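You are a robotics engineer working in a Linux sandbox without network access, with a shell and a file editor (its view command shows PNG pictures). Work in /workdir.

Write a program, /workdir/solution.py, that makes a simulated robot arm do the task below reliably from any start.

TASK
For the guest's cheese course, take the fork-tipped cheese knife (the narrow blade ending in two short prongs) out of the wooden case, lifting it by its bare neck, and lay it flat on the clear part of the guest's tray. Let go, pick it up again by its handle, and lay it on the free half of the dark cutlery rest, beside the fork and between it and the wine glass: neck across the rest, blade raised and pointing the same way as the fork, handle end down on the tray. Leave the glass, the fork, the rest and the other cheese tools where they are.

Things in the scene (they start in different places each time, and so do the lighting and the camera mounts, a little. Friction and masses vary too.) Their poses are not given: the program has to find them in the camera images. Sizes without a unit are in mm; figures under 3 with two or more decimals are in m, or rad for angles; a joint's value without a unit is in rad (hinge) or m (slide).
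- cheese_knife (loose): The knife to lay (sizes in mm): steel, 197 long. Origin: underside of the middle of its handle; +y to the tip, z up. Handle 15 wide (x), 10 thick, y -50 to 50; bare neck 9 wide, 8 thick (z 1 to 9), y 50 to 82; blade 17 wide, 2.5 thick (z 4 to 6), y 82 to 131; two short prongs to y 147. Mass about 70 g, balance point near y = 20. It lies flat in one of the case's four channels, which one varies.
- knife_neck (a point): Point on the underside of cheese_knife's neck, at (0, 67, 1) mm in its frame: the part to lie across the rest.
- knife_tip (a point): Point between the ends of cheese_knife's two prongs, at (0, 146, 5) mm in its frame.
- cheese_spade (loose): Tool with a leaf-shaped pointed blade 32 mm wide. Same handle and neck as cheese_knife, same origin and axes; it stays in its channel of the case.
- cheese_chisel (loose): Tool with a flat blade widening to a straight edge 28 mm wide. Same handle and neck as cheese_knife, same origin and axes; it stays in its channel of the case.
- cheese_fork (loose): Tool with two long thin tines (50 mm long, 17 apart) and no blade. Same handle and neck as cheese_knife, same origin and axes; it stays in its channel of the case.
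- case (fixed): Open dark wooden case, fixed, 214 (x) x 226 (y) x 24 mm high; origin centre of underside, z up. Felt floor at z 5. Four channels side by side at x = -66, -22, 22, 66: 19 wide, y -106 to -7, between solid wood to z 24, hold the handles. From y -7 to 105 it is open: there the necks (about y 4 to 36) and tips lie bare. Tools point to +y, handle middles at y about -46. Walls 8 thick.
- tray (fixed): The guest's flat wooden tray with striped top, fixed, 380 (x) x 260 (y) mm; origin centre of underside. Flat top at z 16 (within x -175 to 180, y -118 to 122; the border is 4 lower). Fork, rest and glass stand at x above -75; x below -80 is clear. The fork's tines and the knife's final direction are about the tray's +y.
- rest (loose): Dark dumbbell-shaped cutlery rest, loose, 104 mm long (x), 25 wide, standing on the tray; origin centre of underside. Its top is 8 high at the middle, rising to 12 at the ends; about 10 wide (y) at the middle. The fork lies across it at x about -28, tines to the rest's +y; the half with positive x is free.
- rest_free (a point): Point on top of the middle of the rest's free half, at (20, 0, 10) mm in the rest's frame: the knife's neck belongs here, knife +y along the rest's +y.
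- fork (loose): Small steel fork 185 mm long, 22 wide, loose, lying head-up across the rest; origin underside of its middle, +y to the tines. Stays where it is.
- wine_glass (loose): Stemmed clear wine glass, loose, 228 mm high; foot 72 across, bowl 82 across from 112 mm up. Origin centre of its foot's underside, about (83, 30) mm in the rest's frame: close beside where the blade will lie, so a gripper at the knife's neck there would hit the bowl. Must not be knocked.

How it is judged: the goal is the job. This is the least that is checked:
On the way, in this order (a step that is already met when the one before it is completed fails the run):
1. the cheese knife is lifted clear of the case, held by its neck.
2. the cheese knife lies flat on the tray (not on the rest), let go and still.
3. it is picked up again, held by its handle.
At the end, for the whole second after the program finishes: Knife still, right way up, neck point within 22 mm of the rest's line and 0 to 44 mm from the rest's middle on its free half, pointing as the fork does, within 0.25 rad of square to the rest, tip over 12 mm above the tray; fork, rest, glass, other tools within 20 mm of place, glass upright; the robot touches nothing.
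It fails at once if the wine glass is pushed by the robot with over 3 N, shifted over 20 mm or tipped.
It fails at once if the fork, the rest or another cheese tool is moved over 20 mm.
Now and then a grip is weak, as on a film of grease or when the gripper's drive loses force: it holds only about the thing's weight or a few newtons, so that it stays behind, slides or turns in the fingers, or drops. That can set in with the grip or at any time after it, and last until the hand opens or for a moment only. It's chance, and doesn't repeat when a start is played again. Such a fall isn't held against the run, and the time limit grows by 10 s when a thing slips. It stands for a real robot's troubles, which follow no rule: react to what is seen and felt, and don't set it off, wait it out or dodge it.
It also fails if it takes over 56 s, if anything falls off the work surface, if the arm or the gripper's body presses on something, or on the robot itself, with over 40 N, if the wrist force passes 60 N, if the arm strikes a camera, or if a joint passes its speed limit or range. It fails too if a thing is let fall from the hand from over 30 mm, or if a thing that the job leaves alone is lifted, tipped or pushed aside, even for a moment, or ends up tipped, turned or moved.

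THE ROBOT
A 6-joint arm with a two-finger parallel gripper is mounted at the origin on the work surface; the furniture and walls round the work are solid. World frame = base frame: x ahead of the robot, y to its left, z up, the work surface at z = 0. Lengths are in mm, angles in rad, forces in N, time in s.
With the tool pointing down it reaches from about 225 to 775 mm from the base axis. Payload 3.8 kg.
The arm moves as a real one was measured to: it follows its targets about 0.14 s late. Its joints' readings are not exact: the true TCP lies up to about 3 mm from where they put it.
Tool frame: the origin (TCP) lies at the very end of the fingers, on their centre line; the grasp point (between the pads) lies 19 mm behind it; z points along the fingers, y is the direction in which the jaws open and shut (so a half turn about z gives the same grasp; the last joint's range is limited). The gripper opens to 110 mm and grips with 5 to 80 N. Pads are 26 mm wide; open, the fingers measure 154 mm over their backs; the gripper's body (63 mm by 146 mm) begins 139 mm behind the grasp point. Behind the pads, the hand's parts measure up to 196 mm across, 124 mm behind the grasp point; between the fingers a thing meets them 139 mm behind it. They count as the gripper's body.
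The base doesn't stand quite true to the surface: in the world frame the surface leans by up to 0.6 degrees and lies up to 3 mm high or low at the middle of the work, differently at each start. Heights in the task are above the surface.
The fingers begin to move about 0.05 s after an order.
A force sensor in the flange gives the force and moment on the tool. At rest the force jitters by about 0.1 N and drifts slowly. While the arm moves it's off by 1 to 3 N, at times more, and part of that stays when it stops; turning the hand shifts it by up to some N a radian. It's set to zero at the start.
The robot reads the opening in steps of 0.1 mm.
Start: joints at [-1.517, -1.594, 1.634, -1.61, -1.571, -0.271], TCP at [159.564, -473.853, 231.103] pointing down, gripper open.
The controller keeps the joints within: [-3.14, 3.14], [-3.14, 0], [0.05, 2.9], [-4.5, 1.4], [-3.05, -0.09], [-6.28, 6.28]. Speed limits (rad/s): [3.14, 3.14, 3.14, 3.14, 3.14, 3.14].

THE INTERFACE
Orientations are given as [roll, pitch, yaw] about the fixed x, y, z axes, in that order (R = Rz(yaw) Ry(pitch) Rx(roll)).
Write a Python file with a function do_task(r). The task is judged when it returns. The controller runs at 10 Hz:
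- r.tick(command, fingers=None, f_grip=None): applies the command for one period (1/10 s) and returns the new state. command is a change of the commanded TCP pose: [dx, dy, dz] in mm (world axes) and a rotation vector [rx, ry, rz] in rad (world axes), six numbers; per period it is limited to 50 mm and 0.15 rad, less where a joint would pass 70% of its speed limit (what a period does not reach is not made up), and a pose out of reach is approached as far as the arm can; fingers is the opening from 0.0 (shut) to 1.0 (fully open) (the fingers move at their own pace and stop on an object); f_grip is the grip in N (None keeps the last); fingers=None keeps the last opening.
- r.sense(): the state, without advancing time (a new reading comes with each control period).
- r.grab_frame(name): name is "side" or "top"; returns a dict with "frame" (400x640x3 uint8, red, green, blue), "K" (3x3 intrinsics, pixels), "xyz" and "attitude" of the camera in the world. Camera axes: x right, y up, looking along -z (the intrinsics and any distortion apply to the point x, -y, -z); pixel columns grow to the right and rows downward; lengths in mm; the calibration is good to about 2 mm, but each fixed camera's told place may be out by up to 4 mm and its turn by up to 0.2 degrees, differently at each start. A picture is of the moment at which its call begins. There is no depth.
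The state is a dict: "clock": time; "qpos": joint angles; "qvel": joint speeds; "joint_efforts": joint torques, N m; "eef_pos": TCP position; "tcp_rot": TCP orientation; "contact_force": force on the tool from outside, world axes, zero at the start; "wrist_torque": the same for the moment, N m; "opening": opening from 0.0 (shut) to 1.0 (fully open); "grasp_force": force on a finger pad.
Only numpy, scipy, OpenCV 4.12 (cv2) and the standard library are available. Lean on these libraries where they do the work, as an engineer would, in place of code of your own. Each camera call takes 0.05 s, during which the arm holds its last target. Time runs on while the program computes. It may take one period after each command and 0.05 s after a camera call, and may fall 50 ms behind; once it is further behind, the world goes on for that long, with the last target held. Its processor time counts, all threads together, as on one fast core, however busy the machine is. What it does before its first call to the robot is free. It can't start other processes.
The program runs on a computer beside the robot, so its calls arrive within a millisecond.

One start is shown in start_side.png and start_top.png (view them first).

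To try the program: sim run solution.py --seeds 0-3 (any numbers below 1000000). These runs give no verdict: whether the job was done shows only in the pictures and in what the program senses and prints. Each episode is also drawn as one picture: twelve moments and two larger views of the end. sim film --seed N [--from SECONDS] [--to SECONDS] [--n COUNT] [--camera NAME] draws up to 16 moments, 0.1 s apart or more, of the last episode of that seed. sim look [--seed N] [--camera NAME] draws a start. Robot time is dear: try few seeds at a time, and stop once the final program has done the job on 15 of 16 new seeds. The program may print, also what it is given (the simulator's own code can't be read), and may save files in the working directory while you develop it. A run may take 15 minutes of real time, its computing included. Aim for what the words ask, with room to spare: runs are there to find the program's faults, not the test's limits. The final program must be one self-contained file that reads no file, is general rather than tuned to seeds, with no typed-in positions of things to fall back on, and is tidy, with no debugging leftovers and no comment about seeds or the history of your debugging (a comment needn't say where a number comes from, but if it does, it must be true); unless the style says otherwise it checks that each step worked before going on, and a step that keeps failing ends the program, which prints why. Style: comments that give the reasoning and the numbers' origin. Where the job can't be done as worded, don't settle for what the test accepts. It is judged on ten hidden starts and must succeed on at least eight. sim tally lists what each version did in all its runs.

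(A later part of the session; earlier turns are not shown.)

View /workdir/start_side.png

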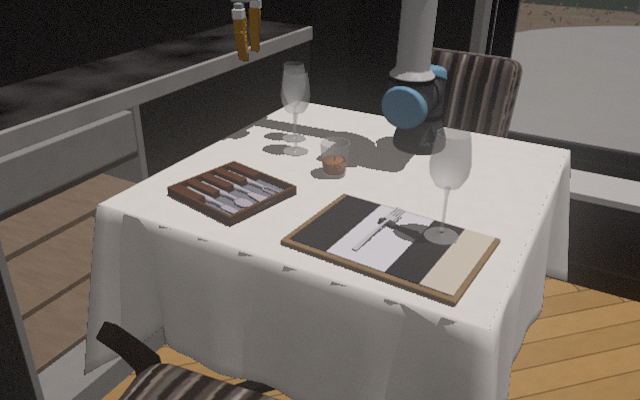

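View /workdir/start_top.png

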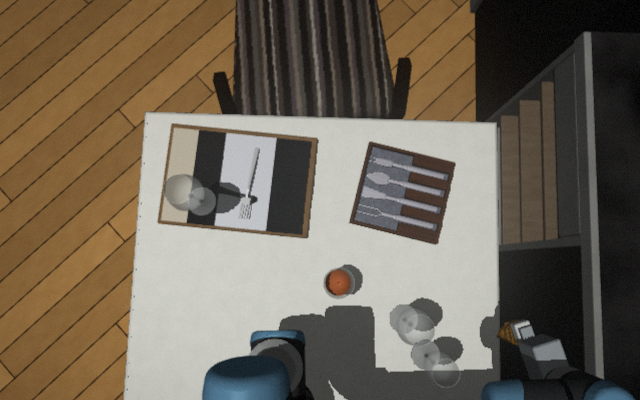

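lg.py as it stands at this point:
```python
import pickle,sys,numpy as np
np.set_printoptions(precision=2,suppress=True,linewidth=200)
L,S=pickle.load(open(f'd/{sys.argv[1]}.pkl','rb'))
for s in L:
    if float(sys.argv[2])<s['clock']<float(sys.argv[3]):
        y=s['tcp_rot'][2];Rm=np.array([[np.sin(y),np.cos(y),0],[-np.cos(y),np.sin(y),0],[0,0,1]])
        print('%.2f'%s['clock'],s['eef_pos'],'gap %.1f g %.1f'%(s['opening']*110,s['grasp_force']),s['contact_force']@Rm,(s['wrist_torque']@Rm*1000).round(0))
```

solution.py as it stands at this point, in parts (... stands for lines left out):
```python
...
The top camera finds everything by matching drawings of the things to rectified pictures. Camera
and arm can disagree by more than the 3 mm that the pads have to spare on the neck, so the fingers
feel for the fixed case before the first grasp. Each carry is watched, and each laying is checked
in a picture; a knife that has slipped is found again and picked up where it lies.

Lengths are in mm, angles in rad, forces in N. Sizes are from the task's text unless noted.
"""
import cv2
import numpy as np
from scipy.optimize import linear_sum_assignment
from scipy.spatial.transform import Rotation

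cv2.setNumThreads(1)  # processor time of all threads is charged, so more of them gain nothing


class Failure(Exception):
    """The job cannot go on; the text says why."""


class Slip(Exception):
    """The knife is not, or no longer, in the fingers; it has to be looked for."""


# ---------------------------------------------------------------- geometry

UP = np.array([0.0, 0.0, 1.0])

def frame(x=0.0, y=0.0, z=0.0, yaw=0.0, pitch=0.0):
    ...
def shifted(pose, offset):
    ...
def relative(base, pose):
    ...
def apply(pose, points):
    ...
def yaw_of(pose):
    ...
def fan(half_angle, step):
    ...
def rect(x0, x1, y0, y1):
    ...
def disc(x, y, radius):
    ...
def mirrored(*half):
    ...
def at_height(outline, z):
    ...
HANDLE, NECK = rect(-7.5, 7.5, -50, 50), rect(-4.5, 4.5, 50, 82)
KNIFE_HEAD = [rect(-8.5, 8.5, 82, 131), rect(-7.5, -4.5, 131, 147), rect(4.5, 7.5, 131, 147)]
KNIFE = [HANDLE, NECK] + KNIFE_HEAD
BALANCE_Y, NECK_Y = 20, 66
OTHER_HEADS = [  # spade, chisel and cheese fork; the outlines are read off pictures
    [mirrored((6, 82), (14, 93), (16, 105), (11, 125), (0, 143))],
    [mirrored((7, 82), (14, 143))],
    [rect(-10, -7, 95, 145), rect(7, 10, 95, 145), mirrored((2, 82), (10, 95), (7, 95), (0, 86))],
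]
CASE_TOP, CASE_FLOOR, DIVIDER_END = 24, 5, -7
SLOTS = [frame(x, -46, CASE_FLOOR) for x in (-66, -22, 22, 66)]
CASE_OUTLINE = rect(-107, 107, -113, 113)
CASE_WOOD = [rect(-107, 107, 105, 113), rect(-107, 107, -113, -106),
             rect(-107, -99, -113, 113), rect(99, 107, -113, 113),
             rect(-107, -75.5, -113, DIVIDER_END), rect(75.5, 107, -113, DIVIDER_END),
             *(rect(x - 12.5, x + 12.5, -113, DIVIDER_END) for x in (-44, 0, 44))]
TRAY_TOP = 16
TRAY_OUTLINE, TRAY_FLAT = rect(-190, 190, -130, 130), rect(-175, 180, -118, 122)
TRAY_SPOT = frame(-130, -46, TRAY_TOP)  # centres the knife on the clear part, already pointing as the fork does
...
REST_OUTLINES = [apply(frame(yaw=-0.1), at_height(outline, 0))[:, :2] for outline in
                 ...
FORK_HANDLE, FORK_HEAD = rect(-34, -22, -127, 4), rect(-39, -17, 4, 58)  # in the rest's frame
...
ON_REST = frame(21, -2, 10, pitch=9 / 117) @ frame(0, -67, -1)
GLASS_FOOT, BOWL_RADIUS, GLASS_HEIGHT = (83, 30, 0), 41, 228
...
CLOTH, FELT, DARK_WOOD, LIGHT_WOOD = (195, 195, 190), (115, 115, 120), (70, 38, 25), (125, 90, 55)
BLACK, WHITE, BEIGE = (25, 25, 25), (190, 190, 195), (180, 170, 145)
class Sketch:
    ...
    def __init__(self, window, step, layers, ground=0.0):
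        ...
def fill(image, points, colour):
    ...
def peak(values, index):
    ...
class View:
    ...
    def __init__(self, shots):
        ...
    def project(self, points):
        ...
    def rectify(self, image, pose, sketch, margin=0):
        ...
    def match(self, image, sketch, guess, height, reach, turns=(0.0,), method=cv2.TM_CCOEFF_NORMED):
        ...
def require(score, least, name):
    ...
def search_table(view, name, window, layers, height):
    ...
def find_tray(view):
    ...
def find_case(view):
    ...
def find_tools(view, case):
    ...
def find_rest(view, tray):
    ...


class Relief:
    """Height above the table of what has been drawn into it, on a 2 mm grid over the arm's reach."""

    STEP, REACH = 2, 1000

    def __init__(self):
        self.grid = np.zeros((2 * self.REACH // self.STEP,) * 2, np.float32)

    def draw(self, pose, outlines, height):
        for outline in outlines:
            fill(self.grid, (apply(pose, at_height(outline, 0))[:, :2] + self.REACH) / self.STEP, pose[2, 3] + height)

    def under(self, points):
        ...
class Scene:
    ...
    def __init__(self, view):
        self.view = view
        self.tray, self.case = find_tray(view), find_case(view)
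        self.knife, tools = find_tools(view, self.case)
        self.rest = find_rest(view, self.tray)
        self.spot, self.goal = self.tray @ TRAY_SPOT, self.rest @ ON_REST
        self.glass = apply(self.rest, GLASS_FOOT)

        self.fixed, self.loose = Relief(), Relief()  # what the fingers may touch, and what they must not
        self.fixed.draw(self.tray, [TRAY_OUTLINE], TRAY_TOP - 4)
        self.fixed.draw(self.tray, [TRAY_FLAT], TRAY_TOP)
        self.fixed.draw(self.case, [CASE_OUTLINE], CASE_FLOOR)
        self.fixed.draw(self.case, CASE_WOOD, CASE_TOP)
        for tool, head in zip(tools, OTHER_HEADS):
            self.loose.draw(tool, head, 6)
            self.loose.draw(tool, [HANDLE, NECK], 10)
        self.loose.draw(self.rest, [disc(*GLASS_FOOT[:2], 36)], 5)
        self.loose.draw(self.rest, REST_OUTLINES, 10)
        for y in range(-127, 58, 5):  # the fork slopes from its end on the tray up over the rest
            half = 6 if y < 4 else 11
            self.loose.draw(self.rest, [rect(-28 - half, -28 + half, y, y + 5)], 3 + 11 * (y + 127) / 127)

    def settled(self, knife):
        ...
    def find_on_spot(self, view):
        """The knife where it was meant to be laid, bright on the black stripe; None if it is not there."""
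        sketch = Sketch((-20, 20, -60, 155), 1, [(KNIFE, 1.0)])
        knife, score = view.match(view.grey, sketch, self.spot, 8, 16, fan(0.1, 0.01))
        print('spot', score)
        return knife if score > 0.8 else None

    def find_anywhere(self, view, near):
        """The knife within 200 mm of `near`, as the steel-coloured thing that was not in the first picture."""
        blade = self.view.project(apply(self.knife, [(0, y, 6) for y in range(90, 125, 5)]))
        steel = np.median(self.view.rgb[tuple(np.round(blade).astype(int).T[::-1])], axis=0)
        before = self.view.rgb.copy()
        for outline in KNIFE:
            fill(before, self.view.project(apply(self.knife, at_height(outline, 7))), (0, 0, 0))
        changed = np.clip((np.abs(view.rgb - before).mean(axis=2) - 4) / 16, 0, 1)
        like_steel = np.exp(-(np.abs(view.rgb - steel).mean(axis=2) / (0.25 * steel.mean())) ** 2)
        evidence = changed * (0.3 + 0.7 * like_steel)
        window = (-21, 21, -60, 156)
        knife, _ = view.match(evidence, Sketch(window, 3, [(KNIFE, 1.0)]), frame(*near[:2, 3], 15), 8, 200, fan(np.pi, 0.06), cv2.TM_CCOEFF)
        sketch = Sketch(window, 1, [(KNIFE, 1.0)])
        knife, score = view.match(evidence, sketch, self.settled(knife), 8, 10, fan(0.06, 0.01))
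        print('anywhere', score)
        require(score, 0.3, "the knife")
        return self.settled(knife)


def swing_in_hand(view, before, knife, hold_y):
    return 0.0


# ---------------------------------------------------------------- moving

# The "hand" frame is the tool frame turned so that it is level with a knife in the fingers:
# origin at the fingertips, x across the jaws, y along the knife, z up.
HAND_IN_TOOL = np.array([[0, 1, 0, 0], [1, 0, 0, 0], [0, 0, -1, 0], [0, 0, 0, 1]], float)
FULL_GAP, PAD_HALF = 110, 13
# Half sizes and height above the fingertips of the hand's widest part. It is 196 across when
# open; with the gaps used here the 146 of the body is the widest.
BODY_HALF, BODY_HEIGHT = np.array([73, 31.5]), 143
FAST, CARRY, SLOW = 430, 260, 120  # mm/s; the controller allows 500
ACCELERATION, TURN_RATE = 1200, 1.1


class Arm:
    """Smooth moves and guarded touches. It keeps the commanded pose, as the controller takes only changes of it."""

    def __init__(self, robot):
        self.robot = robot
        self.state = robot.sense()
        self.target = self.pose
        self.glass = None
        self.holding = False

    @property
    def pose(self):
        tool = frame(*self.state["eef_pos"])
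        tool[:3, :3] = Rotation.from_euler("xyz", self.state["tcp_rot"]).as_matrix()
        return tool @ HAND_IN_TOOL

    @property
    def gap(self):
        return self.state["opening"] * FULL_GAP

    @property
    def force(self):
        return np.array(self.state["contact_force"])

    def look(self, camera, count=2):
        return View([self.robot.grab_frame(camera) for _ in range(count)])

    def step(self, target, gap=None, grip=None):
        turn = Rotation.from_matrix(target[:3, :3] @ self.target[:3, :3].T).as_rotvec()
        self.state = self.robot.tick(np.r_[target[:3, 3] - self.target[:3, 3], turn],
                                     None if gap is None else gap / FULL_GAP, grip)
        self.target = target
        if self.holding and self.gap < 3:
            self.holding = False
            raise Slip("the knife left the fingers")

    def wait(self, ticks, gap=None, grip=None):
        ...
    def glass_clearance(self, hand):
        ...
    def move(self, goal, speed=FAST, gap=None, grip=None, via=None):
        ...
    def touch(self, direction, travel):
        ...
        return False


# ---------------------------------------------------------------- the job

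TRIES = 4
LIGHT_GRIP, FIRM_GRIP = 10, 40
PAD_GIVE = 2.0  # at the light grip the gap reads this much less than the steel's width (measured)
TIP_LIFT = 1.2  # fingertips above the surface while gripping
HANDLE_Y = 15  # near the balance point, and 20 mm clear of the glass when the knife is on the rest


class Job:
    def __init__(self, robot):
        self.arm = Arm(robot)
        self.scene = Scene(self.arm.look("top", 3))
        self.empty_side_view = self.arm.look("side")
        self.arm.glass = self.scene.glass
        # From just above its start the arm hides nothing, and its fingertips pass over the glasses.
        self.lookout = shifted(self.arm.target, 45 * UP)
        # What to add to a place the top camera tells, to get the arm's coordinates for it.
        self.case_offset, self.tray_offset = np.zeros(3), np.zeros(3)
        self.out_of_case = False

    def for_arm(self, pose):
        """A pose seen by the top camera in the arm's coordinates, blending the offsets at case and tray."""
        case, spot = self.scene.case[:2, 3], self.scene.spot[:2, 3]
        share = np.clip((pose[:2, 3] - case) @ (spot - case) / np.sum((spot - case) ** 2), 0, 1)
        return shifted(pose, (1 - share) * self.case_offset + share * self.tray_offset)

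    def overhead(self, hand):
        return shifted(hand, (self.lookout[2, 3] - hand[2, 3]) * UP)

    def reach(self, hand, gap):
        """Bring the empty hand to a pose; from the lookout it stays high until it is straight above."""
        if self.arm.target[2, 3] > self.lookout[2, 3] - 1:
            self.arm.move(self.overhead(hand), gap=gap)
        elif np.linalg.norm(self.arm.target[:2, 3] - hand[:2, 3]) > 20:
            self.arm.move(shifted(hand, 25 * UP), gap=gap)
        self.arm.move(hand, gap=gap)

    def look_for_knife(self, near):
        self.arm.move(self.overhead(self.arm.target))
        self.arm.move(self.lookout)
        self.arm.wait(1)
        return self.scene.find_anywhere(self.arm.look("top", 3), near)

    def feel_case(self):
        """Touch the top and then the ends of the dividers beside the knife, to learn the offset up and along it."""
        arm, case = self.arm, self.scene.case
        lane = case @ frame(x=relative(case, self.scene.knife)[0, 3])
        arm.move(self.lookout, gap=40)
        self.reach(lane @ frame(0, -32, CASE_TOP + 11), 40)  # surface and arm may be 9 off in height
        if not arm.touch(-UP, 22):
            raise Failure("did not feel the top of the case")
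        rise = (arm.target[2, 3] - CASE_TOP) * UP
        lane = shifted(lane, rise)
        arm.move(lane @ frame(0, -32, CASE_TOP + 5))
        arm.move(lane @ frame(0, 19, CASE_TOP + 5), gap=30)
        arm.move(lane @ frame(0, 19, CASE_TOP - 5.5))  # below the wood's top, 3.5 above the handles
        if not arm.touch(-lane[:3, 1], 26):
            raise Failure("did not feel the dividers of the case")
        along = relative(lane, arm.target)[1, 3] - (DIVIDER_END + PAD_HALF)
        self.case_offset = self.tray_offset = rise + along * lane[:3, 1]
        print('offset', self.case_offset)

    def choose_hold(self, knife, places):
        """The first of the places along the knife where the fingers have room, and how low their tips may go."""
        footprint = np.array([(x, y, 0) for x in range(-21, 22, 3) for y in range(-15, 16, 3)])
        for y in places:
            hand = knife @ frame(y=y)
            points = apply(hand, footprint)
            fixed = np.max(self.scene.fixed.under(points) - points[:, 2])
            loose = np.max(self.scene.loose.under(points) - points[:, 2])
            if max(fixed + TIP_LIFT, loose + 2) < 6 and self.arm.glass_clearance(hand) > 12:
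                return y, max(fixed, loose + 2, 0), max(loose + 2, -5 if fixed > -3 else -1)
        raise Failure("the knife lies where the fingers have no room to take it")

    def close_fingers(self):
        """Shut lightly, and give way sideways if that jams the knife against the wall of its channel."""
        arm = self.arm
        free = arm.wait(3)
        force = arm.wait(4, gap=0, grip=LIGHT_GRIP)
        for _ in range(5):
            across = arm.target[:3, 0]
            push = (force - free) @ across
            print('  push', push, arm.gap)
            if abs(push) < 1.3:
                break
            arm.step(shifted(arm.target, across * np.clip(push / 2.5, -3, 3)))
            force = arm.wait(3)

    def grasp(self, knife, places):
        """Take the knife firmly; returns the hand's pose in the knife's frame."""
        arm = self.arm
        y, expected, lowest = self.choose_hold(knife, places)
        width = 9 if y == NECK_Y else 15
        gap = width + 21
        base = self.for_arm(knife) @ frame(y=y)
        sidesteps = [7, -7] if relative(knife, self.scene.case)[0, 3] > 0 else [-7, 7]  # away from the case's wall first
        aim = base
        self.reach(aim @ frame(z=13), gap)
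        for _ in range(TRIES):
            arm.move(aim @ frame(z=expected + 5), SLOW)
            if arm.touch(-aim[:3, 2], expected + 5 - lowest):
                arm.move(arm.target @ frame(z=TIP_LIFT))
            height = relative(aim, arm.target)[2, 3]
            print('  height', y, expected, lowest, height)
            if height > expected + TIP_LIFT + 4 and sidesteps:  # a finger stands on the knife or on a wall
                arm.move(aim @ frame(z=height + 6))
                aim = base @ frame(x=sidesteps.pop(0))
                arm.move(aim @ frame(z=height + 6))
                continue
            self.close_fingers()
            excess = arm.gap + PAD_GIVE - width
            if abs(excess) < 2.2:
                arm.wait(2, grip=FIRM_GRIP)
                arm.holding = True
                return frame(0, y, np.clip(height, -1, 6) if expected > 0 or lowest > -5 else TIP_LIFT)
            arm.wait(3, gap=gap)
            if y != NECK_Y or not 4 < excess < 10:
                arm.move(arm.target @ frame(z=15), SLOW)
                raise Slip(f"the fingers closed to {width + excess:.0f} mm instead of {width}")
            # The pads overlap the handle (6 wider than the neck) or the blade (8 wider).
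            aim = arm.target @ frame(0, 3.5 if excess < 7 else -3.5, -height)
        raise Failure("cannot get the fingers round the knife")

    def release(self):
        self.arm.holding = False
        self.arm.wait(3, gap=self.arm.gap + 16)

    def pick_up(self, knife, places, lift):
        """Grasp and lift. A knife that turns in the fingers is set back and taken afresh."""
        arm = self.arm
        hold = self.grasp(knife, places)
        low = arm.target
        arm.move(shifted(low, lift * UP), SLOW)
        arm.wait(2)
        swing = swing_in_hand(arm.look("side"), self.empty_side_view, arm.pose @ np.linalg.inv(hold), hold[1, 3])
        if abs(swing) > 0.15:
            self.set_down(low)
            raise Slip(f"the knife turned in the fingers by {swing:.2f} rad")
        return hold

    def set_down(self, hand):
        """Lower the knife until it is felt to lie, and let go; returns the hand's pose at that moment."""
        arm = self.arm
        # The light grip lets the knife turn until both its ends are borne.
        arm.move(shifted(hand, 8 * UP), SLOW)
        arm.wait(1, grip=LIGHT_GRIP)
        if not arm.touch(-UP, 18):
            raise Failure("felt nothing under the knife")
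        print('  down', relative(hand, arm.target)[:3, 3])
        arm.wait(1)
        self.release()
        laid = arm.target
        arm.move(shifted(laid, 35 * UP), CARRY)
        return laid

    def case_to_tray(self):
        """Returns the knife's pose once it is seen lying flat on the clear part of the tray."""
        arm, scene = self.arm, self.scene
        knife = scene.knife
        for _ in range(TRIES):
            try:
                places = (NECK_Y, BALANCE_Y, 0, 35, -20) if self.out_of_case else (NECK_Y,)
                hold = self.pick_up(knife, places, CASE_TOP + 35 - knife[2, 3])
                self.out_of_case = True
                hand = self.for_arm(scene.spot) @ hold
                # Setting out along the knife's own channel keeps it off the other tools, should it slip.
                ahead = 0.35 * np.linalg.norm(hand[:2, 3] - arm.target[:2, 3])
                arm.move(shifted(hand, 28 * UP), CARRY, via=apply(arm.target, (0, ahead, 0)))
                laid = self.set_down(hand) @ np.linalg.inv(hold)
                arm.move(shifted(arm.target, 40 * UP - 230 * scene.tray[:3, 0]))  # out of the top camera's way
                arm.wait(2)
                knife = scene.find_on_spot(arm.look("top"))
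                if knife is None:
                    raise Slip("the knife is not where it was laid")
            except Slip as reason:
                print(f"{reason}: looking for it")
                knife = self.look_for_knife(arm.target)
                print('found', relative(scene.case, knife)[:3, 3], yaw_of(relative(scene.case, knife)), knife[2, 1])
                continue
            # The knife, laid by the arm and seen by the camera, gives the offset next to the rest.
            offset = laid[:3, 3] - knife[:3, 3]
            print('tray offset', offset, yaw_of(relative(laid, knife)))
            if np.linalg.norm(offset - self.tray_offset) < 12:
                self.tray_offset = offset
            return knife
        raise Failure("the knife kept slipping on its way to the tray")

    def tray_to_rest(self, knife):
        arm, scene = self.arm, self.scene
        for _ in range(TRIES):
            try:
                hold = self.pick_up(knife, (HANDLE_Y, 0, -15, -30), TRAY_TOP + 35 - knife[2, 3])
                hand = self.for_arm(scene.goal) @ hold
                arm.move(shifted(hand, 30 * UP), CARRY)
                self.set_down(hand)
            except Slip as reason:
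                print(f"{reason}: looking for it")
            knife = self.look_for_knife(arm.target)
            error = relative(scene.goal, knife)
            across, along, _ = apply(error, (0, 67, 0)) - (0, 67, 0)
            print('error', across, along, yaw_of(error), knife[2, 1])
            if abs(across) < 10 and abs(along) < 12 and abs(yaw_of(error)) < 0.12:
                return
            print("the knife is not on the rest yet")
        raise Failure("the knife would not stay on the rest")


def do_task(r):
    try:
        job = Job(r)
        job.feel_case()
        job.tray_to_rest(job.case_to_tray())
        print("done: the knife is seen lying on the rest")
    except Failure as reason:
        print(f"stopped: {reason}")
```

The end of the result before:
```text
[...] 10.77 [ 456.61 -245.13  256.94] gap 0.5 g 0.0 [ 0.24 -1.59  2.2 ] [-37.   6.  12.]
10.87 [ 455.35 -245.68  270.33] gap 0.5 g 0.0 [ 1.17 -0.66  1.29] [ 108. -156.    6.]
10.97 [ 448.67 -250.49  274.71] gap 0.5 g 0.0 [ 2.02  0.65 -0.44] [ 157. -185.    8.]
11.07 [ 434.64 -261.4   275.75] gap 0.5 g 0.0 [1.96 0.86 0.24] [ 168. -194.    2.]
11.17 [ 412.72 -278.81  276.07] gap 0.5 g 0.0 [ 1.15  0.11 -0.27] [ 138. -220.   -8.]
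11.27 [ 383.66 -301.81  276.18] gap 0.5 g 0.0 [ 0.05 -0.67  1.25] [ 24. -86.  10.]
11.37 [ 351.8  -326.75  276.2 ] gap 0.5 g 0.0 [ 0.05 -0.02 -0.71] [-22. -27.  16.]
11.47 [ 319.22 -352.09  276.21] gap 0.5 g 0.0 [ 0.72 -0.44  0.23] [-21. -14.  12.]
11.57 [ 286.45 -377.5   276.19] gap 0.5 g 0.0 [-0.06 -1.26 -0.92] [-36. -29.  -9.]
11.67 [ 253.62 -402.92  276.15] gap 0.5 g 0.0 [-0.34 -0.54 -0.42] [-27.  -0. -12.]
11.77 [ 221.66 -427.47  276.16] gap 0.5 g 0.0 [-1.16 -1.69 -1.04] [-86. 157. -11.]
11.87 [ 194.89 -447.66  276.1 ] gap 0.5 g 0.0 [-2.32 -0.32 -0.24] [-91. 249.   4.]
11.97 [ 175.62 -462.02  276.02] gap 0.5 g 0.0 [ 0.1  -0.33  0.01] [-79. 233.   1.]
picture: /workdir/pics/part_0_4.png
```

```bash
cd /workdir; python3 lg.py a36084 13.5 16.6; python3 lg.py a32697 7.8 10.2; sim tally
```

View /workdir/pics/part_0_4.png

```text
13.53 [ 515.28 -274.28  220.25] gap 30.0 g 0.0 [-0.14  2.44  1.49] [72.  2. 12.]
13.63 [ 515.59 -274.48  182.27] gap 30.0 g 0.0 [-1.29  4.01  0.44] [102.  20.  18.]
13.73 [ 515.68 -274.53  140.78] gap 30.0 g 0.0 [-0.61  2.04  0.45] [54.  9. 20.]
13.83 [ 515.39 -274.29   99.64] gap 30.0 g 0.0 [-0.2   3.   -0.55] [98. 17. 24.]
13.93 [ 514.88 -273.86   65.44] gap 30.0 g 0.0 [-1.07  2.13 -1.65] [75. 38. 13.]
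14.03 [ 514.45 -273.5    41.06] gap 30.0 g 0.0 [-0.81  2.18 -1.05] [51. 28.  4.]
14.13 [ 514.3  -273.38   26.21] gap 30.0 g 0.0 [-0.52  3.15 -0.28] [64. 18. 15.]
14.23 [ 514.23 -273.3    17.27] gap 30.0 g 0.0 [-0.88  2.78 -0.86] [81. 45. -2.]
14.33 [ 514.26 -273.33   14.1 ] gap 30.0 g 0.0 [-0.78  2.31 -0.43] [61.  9. -6.]
14.43 [ 514.36 -273.4    13.24] gap 30.0 g 0.0 [-0.35  2.58  0.38] [82. -1. 21.]
14.53 [ 514.4  -273.44   12.35] gap 30.0 g 0.0 [-0.42  2.73  0.8 ] [84. -0.  3.]
14.63 [ 514.4  -273.44   11.27] gap 30.0 g 0.0 [-0.35  2.86  0.94] [82.  1. 17.]
14.73 [ 514.38 -273.42   10.12] gap 30.0 g 0.0 [-0.35  2.64  0.22] [66. -3. 13.]
14.83 [ 514.39 -273.43    9.  ] gap 30.0 g 0.0 [-0.43  2.23  0.79] [48. -2. 13.]
14.93 [ 514.42 -273.46    7.89] gap 30.0 g 1.2 [-0.43  2.28  2.64] [101.  73.  20.]
15.03 [ 514.58 -273.59    7.03] gap 30.0 g 3.4 [-1.38  2.46  6.84] [252. 433.  15.]
15.13 [ 514.69 -273.68    6.6 ] gap 30.0 g 5.0 [-2.11  2.63  9.71] [450. 809.  -5.]
15.23 [ 514.65 -273.64    7.45] gap 30.0 g 2.1 [-1.48  2.55  4.12] [314. 497.   9.]
15.33 [ 514.58 -273.58    8.31] gap 30.0 g 0.3 [-0.38  2.03  0.27] [141. 170.   3.]
15.43 [ 514.61 -273.62    8.66] gap 30.0 g 0.0 [-0.47  1.98  0.28] [53.  5. 19.]
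15.53 [ 514.58 -273.59    8.72] gap 30.0 g 0.0 [-0.39  1.99 -0.13] [56.  9. 11.]
15.63 [ 514.58 -273.59    8.74] gap 21.0 g 0.0 [-0.43  2.04  0.15] [60. 19. 16.]
15.73 [ 514.57 -273.6     8.75] gap 2.8 g 0.0 [-0.34  2.1  -0.01] [52. -4.  7.]
15.83 [ 514.58 -273.59    8.75] gap 0.5 g 0.0 [-0.44  2.03  0.16] [54.  5.  8.]
15.93 [ 514.58 -273.6     8.75] gap 0.5 g 0.0 [-0.34  2.07  0.1 ] [51. 12.  9.]
16.03 [ 514.57 -273.59    8.74] gap 9.6 g 0.0 [-0.28  2.02  0.24] [48. -1.  9.]
16.13 [ 514.58 -273.59    8.75] gap 27.3 g 0.0 [-0.4   1.93  0.25] [49.  7. -2.]
16.23 [ 514.58 -273.59    8.76] gap 29.7 g 0.0 [-0.62  1.96  0.11] [52.  5.  2.]
16.33 [ 514.51 -273.53    9.16] gap 30.0 g 0.0 [-0.33  1.67 -0.25] [52. 16.  2.]
16.43 [ 514.46 -273.5    12.05] gap 30.0 g 0.0 [-0.8   2.32 -0.01] [51.  8.  0.]
16.53 [ 514.58 -273.59   17.57] gap 30.0 g 0.0 [ 0.09  2.62 -0.31] [ 92. -14.  16.]
7.86 [ 593.58 -268.67    9.53] gap 30.0 g 0.0 [ 1.83 -0.48 -1.15] [  -8. -122.   61.]
7.96 [ 593.5  -268.3     7.36] gap 30.0 g 0.0 [ 1.27  0.   -0.15] [  -0. -104.   33.]
8.06 [ 593.57 -268.3     6.77] gap 30.0 g 0.0 [1.76 0.25 0.41] [-25. -96.  51.]
8.16 [ 593.59 -268.29    5.92] gap 30.0 g 0.0 [1.51 0.4  0.6 ] [  9. -87.  15.]
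8.26 [ 593.59 -268.28    4.84] gap 30.0 g 0.0 [1.55 0.59 0.37] [-13. -90.  17.]
8.36 [ 593.58 -268.28    3.69] gap 30.0 g 0.0 [2.04 0.16 0.55] [ -15. -113.   47.]
8.46 [ 593.59 -268.29    2.57] gap 30.0 g 0.4 [2.   0.49 0.49] [  28. -106.   39.]
8.56 [ 593.75 -268.4     1.78] gap 30.0 g 3.9 [0.42 1.7  8.1 ] [373. 570.  56.]
8.66 [ 593.85 -268.47    1.47] gap 30.0 g 4.9 [-1.13  1.84 10.  ] [518. 899.  41.]
8.76 [ 593.77 -268.4     2.25] gap 30.0 g 1.2 [0.77 0.61 2.8 ] [199. 319.  38.]
8.86 [ 593.76 -268.4     3.11] gap 30.0 g 0.0 [ 1.52 -0.29  0.44] [-44. -88.  41.]
8.96 [ 593.76 -268.41    3.49] gap 30.0 g 0.0 [ 1.56 -0.33  0.41] [-32. -96.  61.]
9.06 [ 593.75 -268.4     3.58] gap 30.0 g 0.0 [ 1.65 -0.19  0.26] [-15. -92.  52.]
9.16 [ 593.74 -268.4     3.61] gap 21.0 g 0.0 [ 1.57 -0.05  0.3 ] [ -24. -106.   49.]
9.26 [ 593.74 -268.41    3.61] gap 7.0 g 10.0 [ 1.82 -0.35  0.45] [ -35. -104.   47.]
9.36 [ 593.75 -268.4     3.61] gap 7.0 g 10.0 [ 1.88 -0.14  0.37] [ -30. -105.   56.]
9.46 [ 593.74 -268.4     3.61] gap 7.8 g 5.3 [ 1.7  -0.06  0.54] [ -20. -106.   50.]
9.56 [ 593.74 -268.39    3.62] gap 8.0 g 4.8 [ 1.71 -0.23  0.56] [ -39. -114.   52.]
9.66 [ 593.74 -268.39    3.61] gap 8.0 g 4.8 [ 1.7  -0.2   0.59] [ -17. -123.   50.]
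9.76 [ 593.62 -268.32    4.16] gap 8.0 g 4.8 [ 2.   -0.24 -0.47] [ -51. -123.   62.]
9.86 [ 593.54 -268.27    8.26] gap 7.7 g 4.8 [ 1.94 -0.11 -0.88] [ -41. -120.   46.]
9.96 [ 593.63 -268.34   16.82] gap 6.8 g 4.8 [ 1.64  0.13 -1.4 ] [ -20. -138.   46.]
10.06 [ 593.73 -268.41   27.14] gap 3.9 g 4.8 [ 2.15 -0.45 -0.31] [ -36. -123.   36.]
10.16 [ 593.8  -268.44   37.88] gap 0.5 g 0.0 [ 1.93  0.31 -0.69] [  34. -181.   29.]
version 1, probe.py: 8 runs, on seeds 0-7; peak wrist force 0 N, highest fall 0 mm, largest shift of a thing to be left alone 0 mm
version 2, exp1.py: 1 runs, on seeds 0; peak wrist force 15 N, highest fall 0 mm, largest shift of a thing to be left alone 0 mm
version 3, dev.py: 4 runs, on seeds 0-3; peak wrist force 21 N, highest fall 0 mm, largest shift of a thing to be left alone 0 mm
version 4, dev.py: 4 runs, on seeds 4-7; peak wrist force 18 N, highest fall 534 mm, largest shift of a thing to be left alone 0 mm
The program as it stands hasn't run.
```

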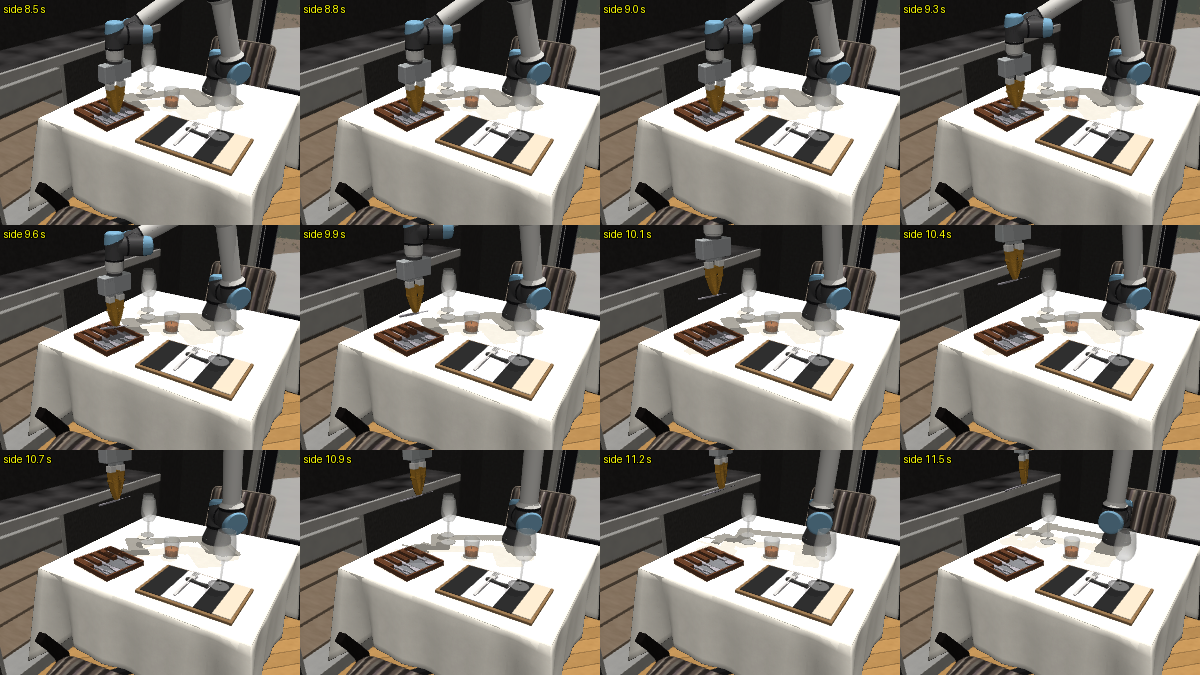

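```bash
cd /workdir; cat > v6.py <<'E'
from solution import *
import pickle,sys
def groups(S):
    G=[]
    for n,st,f in S:
        if G and G[-1][0]==n and st['clock']-G[-1][1]['clock']<.3: G[-1][2].append(f)
        else: G.append([n,st,[f]])
    return G
if __name__=='__main__':
  rows=[]
  for a in sys.argv[1:]:
    n,k=a.split(':');L,S=pickle.load(open(f'd/{n}.pkl','rb'));G=[g for g in groups(S) if g[0]=='top']
    sc=Scene(View(G[0][2]));v=View(G[int(k)][2]);sk=Sketch((-80,80,-140,100),.6,[])
    P=sc.rest@frame(z=10)
    A=v.rectify(v.rgb,P,sk);B=v.rectify(sc.view.rgb,P,sk)
    rows.append(np.vstack([A[::-1],128+3*(A-B)[::-1]]))
    print(a,np.median(v.grey-sc.view.grey),np.std((v.grey-sc.view.grey)[130:230,330:350]))
  cv2.imwrite('a.png',np.clip(np.hstack(rows),0,255).astype(np.uint8)[...,::-1])
E
python3 v6.py a34519:2 a34519:3 a32697:-1 a34667:-1 r34913:-1 r36231:-1 r33325:-1
```

View /workdir/a.png

```text
a34519:2 0.76633453 1.2610512
a34519:3 0.75933075 1.305029
a32697:-1 0.59432983 1.2067668
a34667:-1 0.5906677 1.2835099
r34913:-1 8.659172 50.86865
r36231:-1 8.632004 64.59757
r33325:-1 11.231007 86.79271
```

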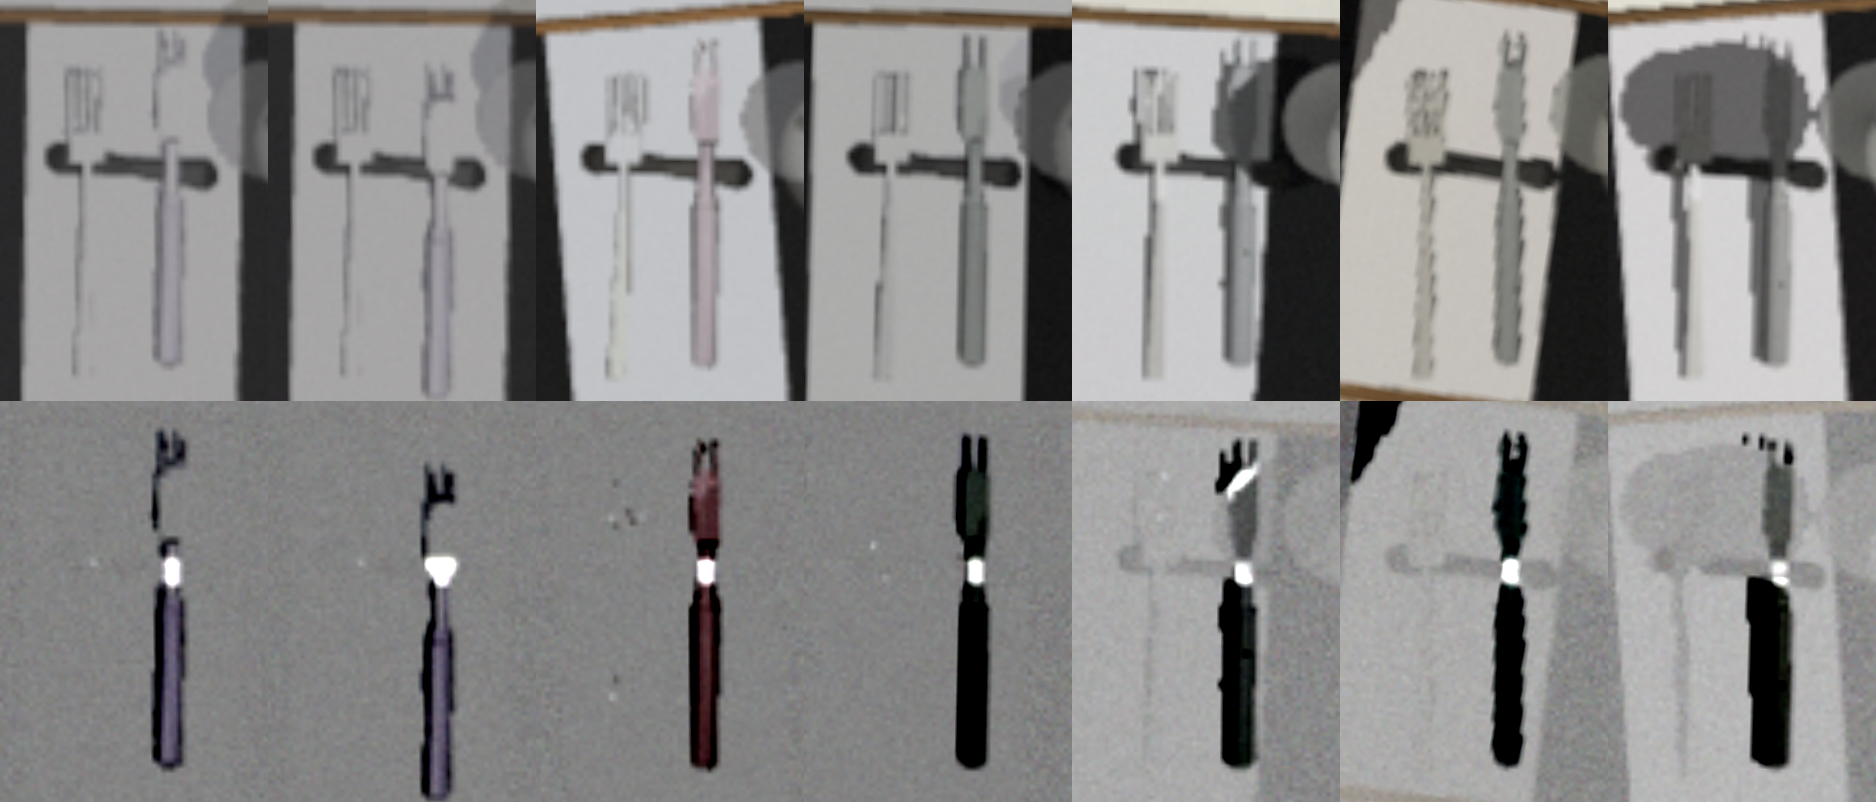

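```bash
cd /workdir; python3 - <<'E'
s=open('solution.py').read()
def cut(a,b,new):
    global s
    i=s.index(a); j=s.index(b,i) if b else len(s)
    s=s[:i]+new+s[j:]
def rep(a,b):
    global s
    assert s.count(a)==1,a
    s=s.replace(a,b)
rep('"""The knife is not, or no longer, in the fingers; it has to be looked for."""','"""The knife is not held or laid as planned; it has to be looked for."""')
rep('''    def __init__(self):
        self.grid = np.zeros((2 * self.REACH // self.STEP,) * 2, np.float32)''','''    def __init__(self, ground):
        self.grid = np.full((2 * self.REACH // self.STEP,) * 2, ground, np.float32)''')
rep("Relief(), Relief()","Relief(0), Relief(-np.inf)")
cut("    def find_anywhere","# ---------------------------------------------------------------- moving",'''    def knife_evidence(self, view):
        """Per pixel, from 0 to 1, how much it looks like steel that was not there in the first picture."""
        first = self.view
        rgb = view.rgb / np.median((view.grey + 1) / (first.grey + 1))  # the exposure adapts to what is in view

        def first_colour(points):
            cols, rows = np.round(first.project(apply(self.knife, points))).astype(int).T
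            return np.median(first.rgb[rows, cols], axis=0)

        steel = first_colour([(0, y, 6) for y in range(90, 125, 5)])
        felt = first_colour([(x, y, 0) for x in (-19, 19) for y in range(56, 80, 4)])
        changed = np.clip((np.abs(rgb - first.rgb).mean(axis=2) - 4) / 12, 0, 1)  # 4 is above the noise
        like_steel = np.exp(-(np.abs(rgb - steel).mean(axis=2) / (0.25 * steel.mean())) ** 2)
        evidence = changed * (0.3 + 0.7 * like_steel)  # steel in a shadow still counts a little
        # Where the knife lay at first, change tells nothing: there it is what is brighter than felt.
        old_place = np.zeros(evidence.shape, np.uint8)
        fill(old_place, first.project(apply(self.knife, at_height(rect(-10, 10, -53, 149), 7))), 1)
        brightness = np.clip((rgb - felt).mean(axis=2) / (steel - felt).mean(), 0, 1)
        return np.where(old_place, brightness, evidence).astype(np.float32)

    def find_near(self, view, guess):
        """The knife wherever it has come to lie, within 130 mm and 1.3 rad of `guess`."""
        evidence = self.knife_evidence(view)
        # The blade can vanish against white, so a missing part costs nothing. What fixes the place
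        # is that there should be nothing beside the knife and, above all, nothing behind its handle.
        layers = [([rect(-21, -13, -50, 147), rect(13, 21, -50, 147)], -0.3),
                  ([rect(-9, 9, -75, -50)], -2.0), (KNIFE, 1.0), ([rect(-7.5, 7.5, -50, -25)], 2.0)]
        knife = guess
        for step, reach, turns in ((3, 130, fan(1.3, 0.05)), (1, 10, fan(0.06, 0.01))):
            sketch = Sketch((-21, 21, -75, 147), step, layers)
            knife, score = view.match(evidence, sketch, self.settled(knife), 8, reach, turns, cv2.TM_CCORR)
        score /= np.maximum(sketch.image, 0).sum()
        print('near', score)
        require(score, 0.25, "the knife")
        return self.settled(knife)


''')
rep('''        self.holding = False

    @property
    def pose''','''        self.watch = None  # called after every period while the knife is carried

    @property
    def pose''')
rep('''        if self.holding and self.gap < 3:
            self.holding = False
            raise Slip("the knife left the fingers")
''','''        if self.watch:
            self.watch()
''')
rep('''    @property
    def force(self):''','''    @property
    def squeeze(self):
        return self.state["grasp_force"]

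    @property
    def force(self):''')
rep('''        self.empty_side_view = self.arm.look("side")\n''','')
rep('Scene(self.arm.look("top", 3))','Scene(self.arm.look())')
rep('''    def look(self, camera, count=2):
        return View([self.robot.grab_frame(camera) for _ in range(count)])''','''    def look(self):
        return View([self.robot.grab_frame("top") for _ in range(3)])''')
rep('''PAD_GIVE = 2.0  # at the light grip the gap reads this much less than the steel's width (measured)''','''PAD_GIVE = 2.8  # at the firm grip the gap reads this much less than the steel's width (measured)''')
rep('''        self.out_of_case = False
''','''        self.hold = None  # the hand's pose in the knife's frame, while the knife is held
        self.firm_gap = None
''')
cut("    def for_arm","    def overhead",'''    def offset_at(self, pose):
        """The camera's offset there, blended from those at the case and at the tray."""
        case, spot = self.scene.case[:2, 3], self.scene.spot[:2, 3]
        share = np.clip((pose[:2, 3] - case) @ (spot - case) / np.sum((spot - case) ** 2), 0, 1)
        return (1 - share) * self.case_offset + share * self.tray_offset

    def for_arm(self, pose):
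        return shifted(pose, self.offset_at(pose))

    def for_camera(self, pose):
        return shifted(pose, -self.offset_at(pose))

''')
cut("    def look_for_knife","    def feel_case",'''    def look_for_knife(self, guess):
        self.arm.move(self.overhead(self.arm.target))
        self.arm.move(self.lookout)
        self.arm.wait(2)
        knife = self.scene.find_near(self.arm.look(), guess)
        e = relative(guess, knife); print('found', e[:3, 3], yaw_of(e), knife[:3, 3], knife[2, 1])
        return knife

''')
cut("    def choose_hold","def do_task",'''    def choose_hold(self, knife, places):
        """The first of the places along the knife where the fingers have room.

        Returns it with the gap to open, and the heights, from the knife's underside, of the fixed
        floor under the fingers and of the lowest point that their tips may go to.
        """
        for spare, y in product((21, 10), places):
            gap = width_at(y) + spare
            hand = knife @ frame(y=y)
            points = apply(hand, [(x, v, 0) for x in fan(gap / 2 + 3, 1.5) for v in fan(PAD_HALF + 2, 3)])
            floor = np.max(self.scene.fixed.under(points) - points[:, 2])
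            loose = np.max(self.scene.loose.under(points) - points[:, 2])
            # A floor close under the knife is felt for; 6 covers the error in its height.
            lowest = max(loose + 2, floor - 6 if floor > -3 else 0)
            if max(floor + TIP_LIFT, lowest) < 6 and self.arm.glass_clearance(hand) > 12:
                return y, gap, floor, lowest
        raise Failure("the knife lies where the fingers have no room to take it")

    def close_fingers(self, gap):
        """Shut lightly, give way sideways if that jams the knife against its channel's wall, then grip firmly."""
        arm = self.arm
        for _ in range(TRIES):
            free = arm.wait(3)
            force = arm.wait(3, gap=0, grip=LIGHT_GRIP)
            for _ in range(TRIES):
                push = (force - free) @ arm.target[:3, 0]
                print('  push %.1f %.1f' % (push, arm.gap))
                if abs(push) < 1.2:
                    break
                arm.step(arm.target @ frame(x=np.clip(push / 2.5, -3, 3)))  # sideways the arm gives 1 mm to 2.5 N
                force = arm.wait(3)
            arm.wait(2, grip=FIRM_GRIP)
            if arm.squeeze > 0.75 * FIRM_GRIP or arm.gap < 3:
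                return
            print("the grip is weak: taking it afresh")
            arm.wait(1, gap=gap)
        raise Failure("the gripper does not reach its force")

    def grasp(self, knife, places):
        arm = self.arm
        y, gap, floor, lowest = self.choose_hold(knife, places)
        above = max(floor, lowest, 0) + 5
        base = aim = self.for_arm(knife) @ frame(y=y)
        inward = 7 if relative(knife, self.scene.case)[0, 3] > 0 else -7
        sidesteps = [inward, -inward]
        self.reach(aim @ frame(z=13), gap)
        for _ in range(TRIES):
            arm.move(aim @ frame(z=above), SLOW)
            touched = arm.touch(-aim[:3, 2], above - lowest)
            height = relative(aim, arm.target)[2, 3]
            print('  height %.0f %.0f %.1f %.1f %.1f' % (y, gap, floor, lowest, height), touched)
            if touched and height > max(floor, 0) + 5 and sidesteps:  # a finger stands on the knife or on a wall
                arm.move(aim @ frame(z=height + 6), SLOW)
                aim = base @ frame(x=sidesteps.pop(0))
                arm.move(aim @ frame(z=height + 6), SLOW)
                continue
            if touched:
                arm.step(arm.target @ frame(z=TIP_LIFT))
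            self.close_fingers(gap)
            excess = arm.gap + PAD_GIVE - width_at(y)
            if abs(excess) < 1.5:
                self.hold = frame(0, y, max(floor, -3) + TIP_LIFT if touched else height)
                self.firm_gap = arm.gap
                return
            arm.wait(3, gap=gap)
            if y != NECK_Y or not 4 < excess < 10:
                raise Slip(f"the fingers closed on {width_at(y) + excess:.0f} mm instead of {width_at(y)}")
            # The pads overlap the handle (6 wider than the neck) or the blade (8 wider).
            aim = arm.target @ frame(0, 3.5 if excess < 7 else -3.5, -height - TIP_LIFT)
        raise Failure("cannot get the fingers round the knife")

    def check_held(self):
        if self.arm.squeeze < 0.5 and self.arm.gap < 3:
            raise Slip("the knife fell from the fingers")

    def check_firm(self):
        """In a sound grip the gap is steady to 0.1; it shrinks as the knife turns or slides off the pads."""
        self.check_held()
        if self.arm.squeeze < 0.75 * FIRM_GRIP or abs(self.arm.gap - self.firm_gap) > 0.35:
            raise Slip("the knife is slipping")

    def pick_up(self, knife, places, height):
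        """Grasp the knife and lift its underside to `height` above the table, or 20 if that is more."""
        self.grasp(knife, places)
        self.arm.watch = self.check_firm
        self.arm.move(shifted(self.arm.target, max(height - knife[2, 3], 20) * UP), SLOW)
        self.arm.wait(1)

    def set_down(self, knife):
        """Lower the knife to this pose until it is felt to lie, and let go; returns its pose for the arm."""
        arm = self.arm
        arm.move(shifted(self.for_arm(knife) @ self.hold, 8 * UP), SLOW)
        arm.wait(1, grip=LIGHT_GRIP)  # so that the knife can turn until both its ends are borne
        if not arm.touch(-UP, 17):
            raise Failure("felt nothing under the knife")
        print('  down', relative(self.for_arm(knife) @ self.hold, arm.target)[:3, 3], arm.gap)
        arm.wait(1)
        return self.let_go()

    def let_go(self):
        arm = self.arm
        knife = arm.target @ np.linalg.inv(self.hold)
        arm.watch = None
        arm.wait(3, gap=width_at(self.hold[1, 3]) + 14)
        self.hold = None
        return knife

    def recover(self, reason, guess):
        """Find the knife after a slip. If it still hangs in the fingers, even by a corner, it is first put down."""
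        print(f"{reason}: finding it again")
        arm = self.arm
        if self.hold is not None:
            arm.watch = None
            arm.wait(2)
            guess = self.scene.settled(self.for_camera(arm.target @ np.linalg.inv(self.hold)))
            arm.watch = self.check_held
            try:
                self.check_held()
                self.set_down(guess)
            except Slip:
                self.let_go()
        return self.look_for_knife(guess)

    def case_to_tray(self):
        """Returns the knife's pose once it is seen lying on the clear part of the tray."""
        arm, scene = self.arm, self.scene
        knife, places = scene.knife, (NECK_Y,)
        for _ in range(TRIES):
            try:
                self.pick_up(knife, places, CASE_TOP + 35)
                places = (NECK_Y, BALANCE_Y, 0, 35, -20)  # once out of the case, a fallen knife is taken as it can be
                hand = shifted(self.for_arm(scene.spot) @ self.hold, 28 * UP)
                # Setting out along the knife's own channel keeps it off the other tools, should it
                # slip; but it must not swing towards the robot's base, where the candle stands.
                way = 0.35 * (hand[:3, 3] - arm.target[:3, 3])
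                vias = arm.target[:3, 3] + way, apply(arm.target, (0, np.linalg.norm(way), 0))
                arm.move(hand, CARRY, via=max(vias, key=lambda point: np.hypot(*point[:2])))
                arm.watch = self.check_held
                laid = self.set_down(scene.spot)
                knife = scene.spot
                arm.move(shifted(arm.target, 35 * UP))
                arm.move(shifted(arm.target, 40 * UP - 230 * scene.tray[:3, 0]))  # out of the top camera's way
                arm.wait(2)
                knife = scene.find_on_spot(arm.look())
            except Slip as reason:
                knife = self.recover(reason, knife)
                continue
            # The knife, laid by the arm and seen by the camera, gives the offset next to the rest,
            # unless it is further off than calibration can explain.
            offset = laid[:3, 3] - knife[:3, 3]
            print('tray offset', offset, yaw_of(relative(laid, knife)))
            if np.linalg.norm(offset - self.tray_offset) < 12:
                self.tray_offset = offset
            return knife
        raise Failure("the knife kept slipping on its way to the tray")

    def tray_to_rest(self, knife):
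        arm, scene = self.arm, self.scene
        for _ in range(TRIES):
            try:
                self.pick_up(knife, (HANDLE_Y, 0, -15, -30), TRAY_TOP + 38)
                # The way leads over the fork, no place to put a slipping knife down: go on while it is held.
                arm.watch = self.check_held
                arm.move(shifted(self.for_arm(scene.goal) @ self.hold, 26 * UP), CARRY)
                self.set_down(scene.goal)
                knife = self.look_for_knife(scene.goal)
            except Slip as reason:
                knife = self.recover(reason, knife)
            error = relative(scene.goal, knife)
            across, along, _ = apply(error, (0, NECK_Y, 0)) - (0, NECK_Y, 0)
            print('error %.1f %.1f %.3f' % (across, along, yaw_of(error)))
            # Within 11 along, the rest is wholly under the neck; within 10 across, well between its middle and knob.
            if abs(across) < 10 and abs(along) < 11 and abs(yaw_of(error)) < 0.12:
                return
            print("the knife is not on the rest yet")
        raise Failure("could not get the knife to lie on the rest")


''')
rep('''class Job:''','''def width_at(y):
    return 9 if y == NECK_Y else 15


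class Job:''')
rep('''bright on the black stripe; None if it is not there."""''','''bright on the black stripe."""''')
rep('''        return knife if score > 0.8 else None''','''        if score < 0.8:
            raise Slip("the knife is not where it was laid")
        return knife''')
rep("import cv2\n","from itertools import product\n\nimport cv2\n")
open('solution.py','w').write(s)
E
cat > v7.py <<'E'
from solution import *
from v6 import groups
import pickle,sys,time
np.set_printoptions(precision=2,suppress=True)
for a,w in [('a34519:2','g'),('a34519:3','g'),('a34519:4','g'),('a32697:-1','g'),('a34667:-1','g'),('r34913:-1','g'),('r36231:-1','g'),('r33325:-1','g'),('r33757:-1','g'),('a36084:1','k'),('a32697:1','k'),('a34667:1','k')]:
    n,k=a.split(':');L,S=pickle.load(open(f'd/{n}.pkl','rb'));G=[g for g in groups(S) if g[0]=='top']
    sc=Scene(View(G[0][2]));v=View(G[int(k)][2]);g=sc.goal if w=='g' else sc.knife
    t=time.process_time()
    try: e=relative(g,sc.find_near(v,g));print(a,e[:3,3],round(yaw_of(e),3),time.process_time()-t)
    except Failure as f: print(a,f)
E
python3 v7.py
```

```text
near 0.48650816
a34519:2 [ 0.98 -2.75  0.24] 0.03 0.046380874000000016
near 0.5107087
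a34519:3 [  1.45 -21.64   0.11] 0.02 0.04478617100000015
near 0.48010832
a34519:4 [ 0.88 -7.96  0.59] 0.02 0.043580179999999746
near 0.68830067
a32697:-1 [ 0.93 -3.07  0.26] 0.02 0.043395840000000074
near 0.711651
a34667:-1 [ 1.99 -2.1   0.34] 0.02 0.043089339999999865
near 0.6612349
r34913:-1 [ 1.   -1.81  0.32] 0.01 0.04248050899999978
near 0.8230281
r36231:-1 [-1.53 -0.52  0.22] -0.01 0.04276012900000037
near 0.58346534
r33325:-1 [ 0.8  -2.05  0.18] 0.01 0.04238342900000003
near 0.7018743
r33757:-1 [ 1.45 -2.14  0.35] 0.02 0.04257031900000019
near 0.017042734
a36084:1 cannot make out the knife (match 0.02)
near 0.5457217
a32697:1 [0.37 4.42 0.  ] -0.04 0.043373859999999986
near 0.4773798
a34667:1 [1.28 2.59 0.  ] -0.02 0.04290153900000071
```

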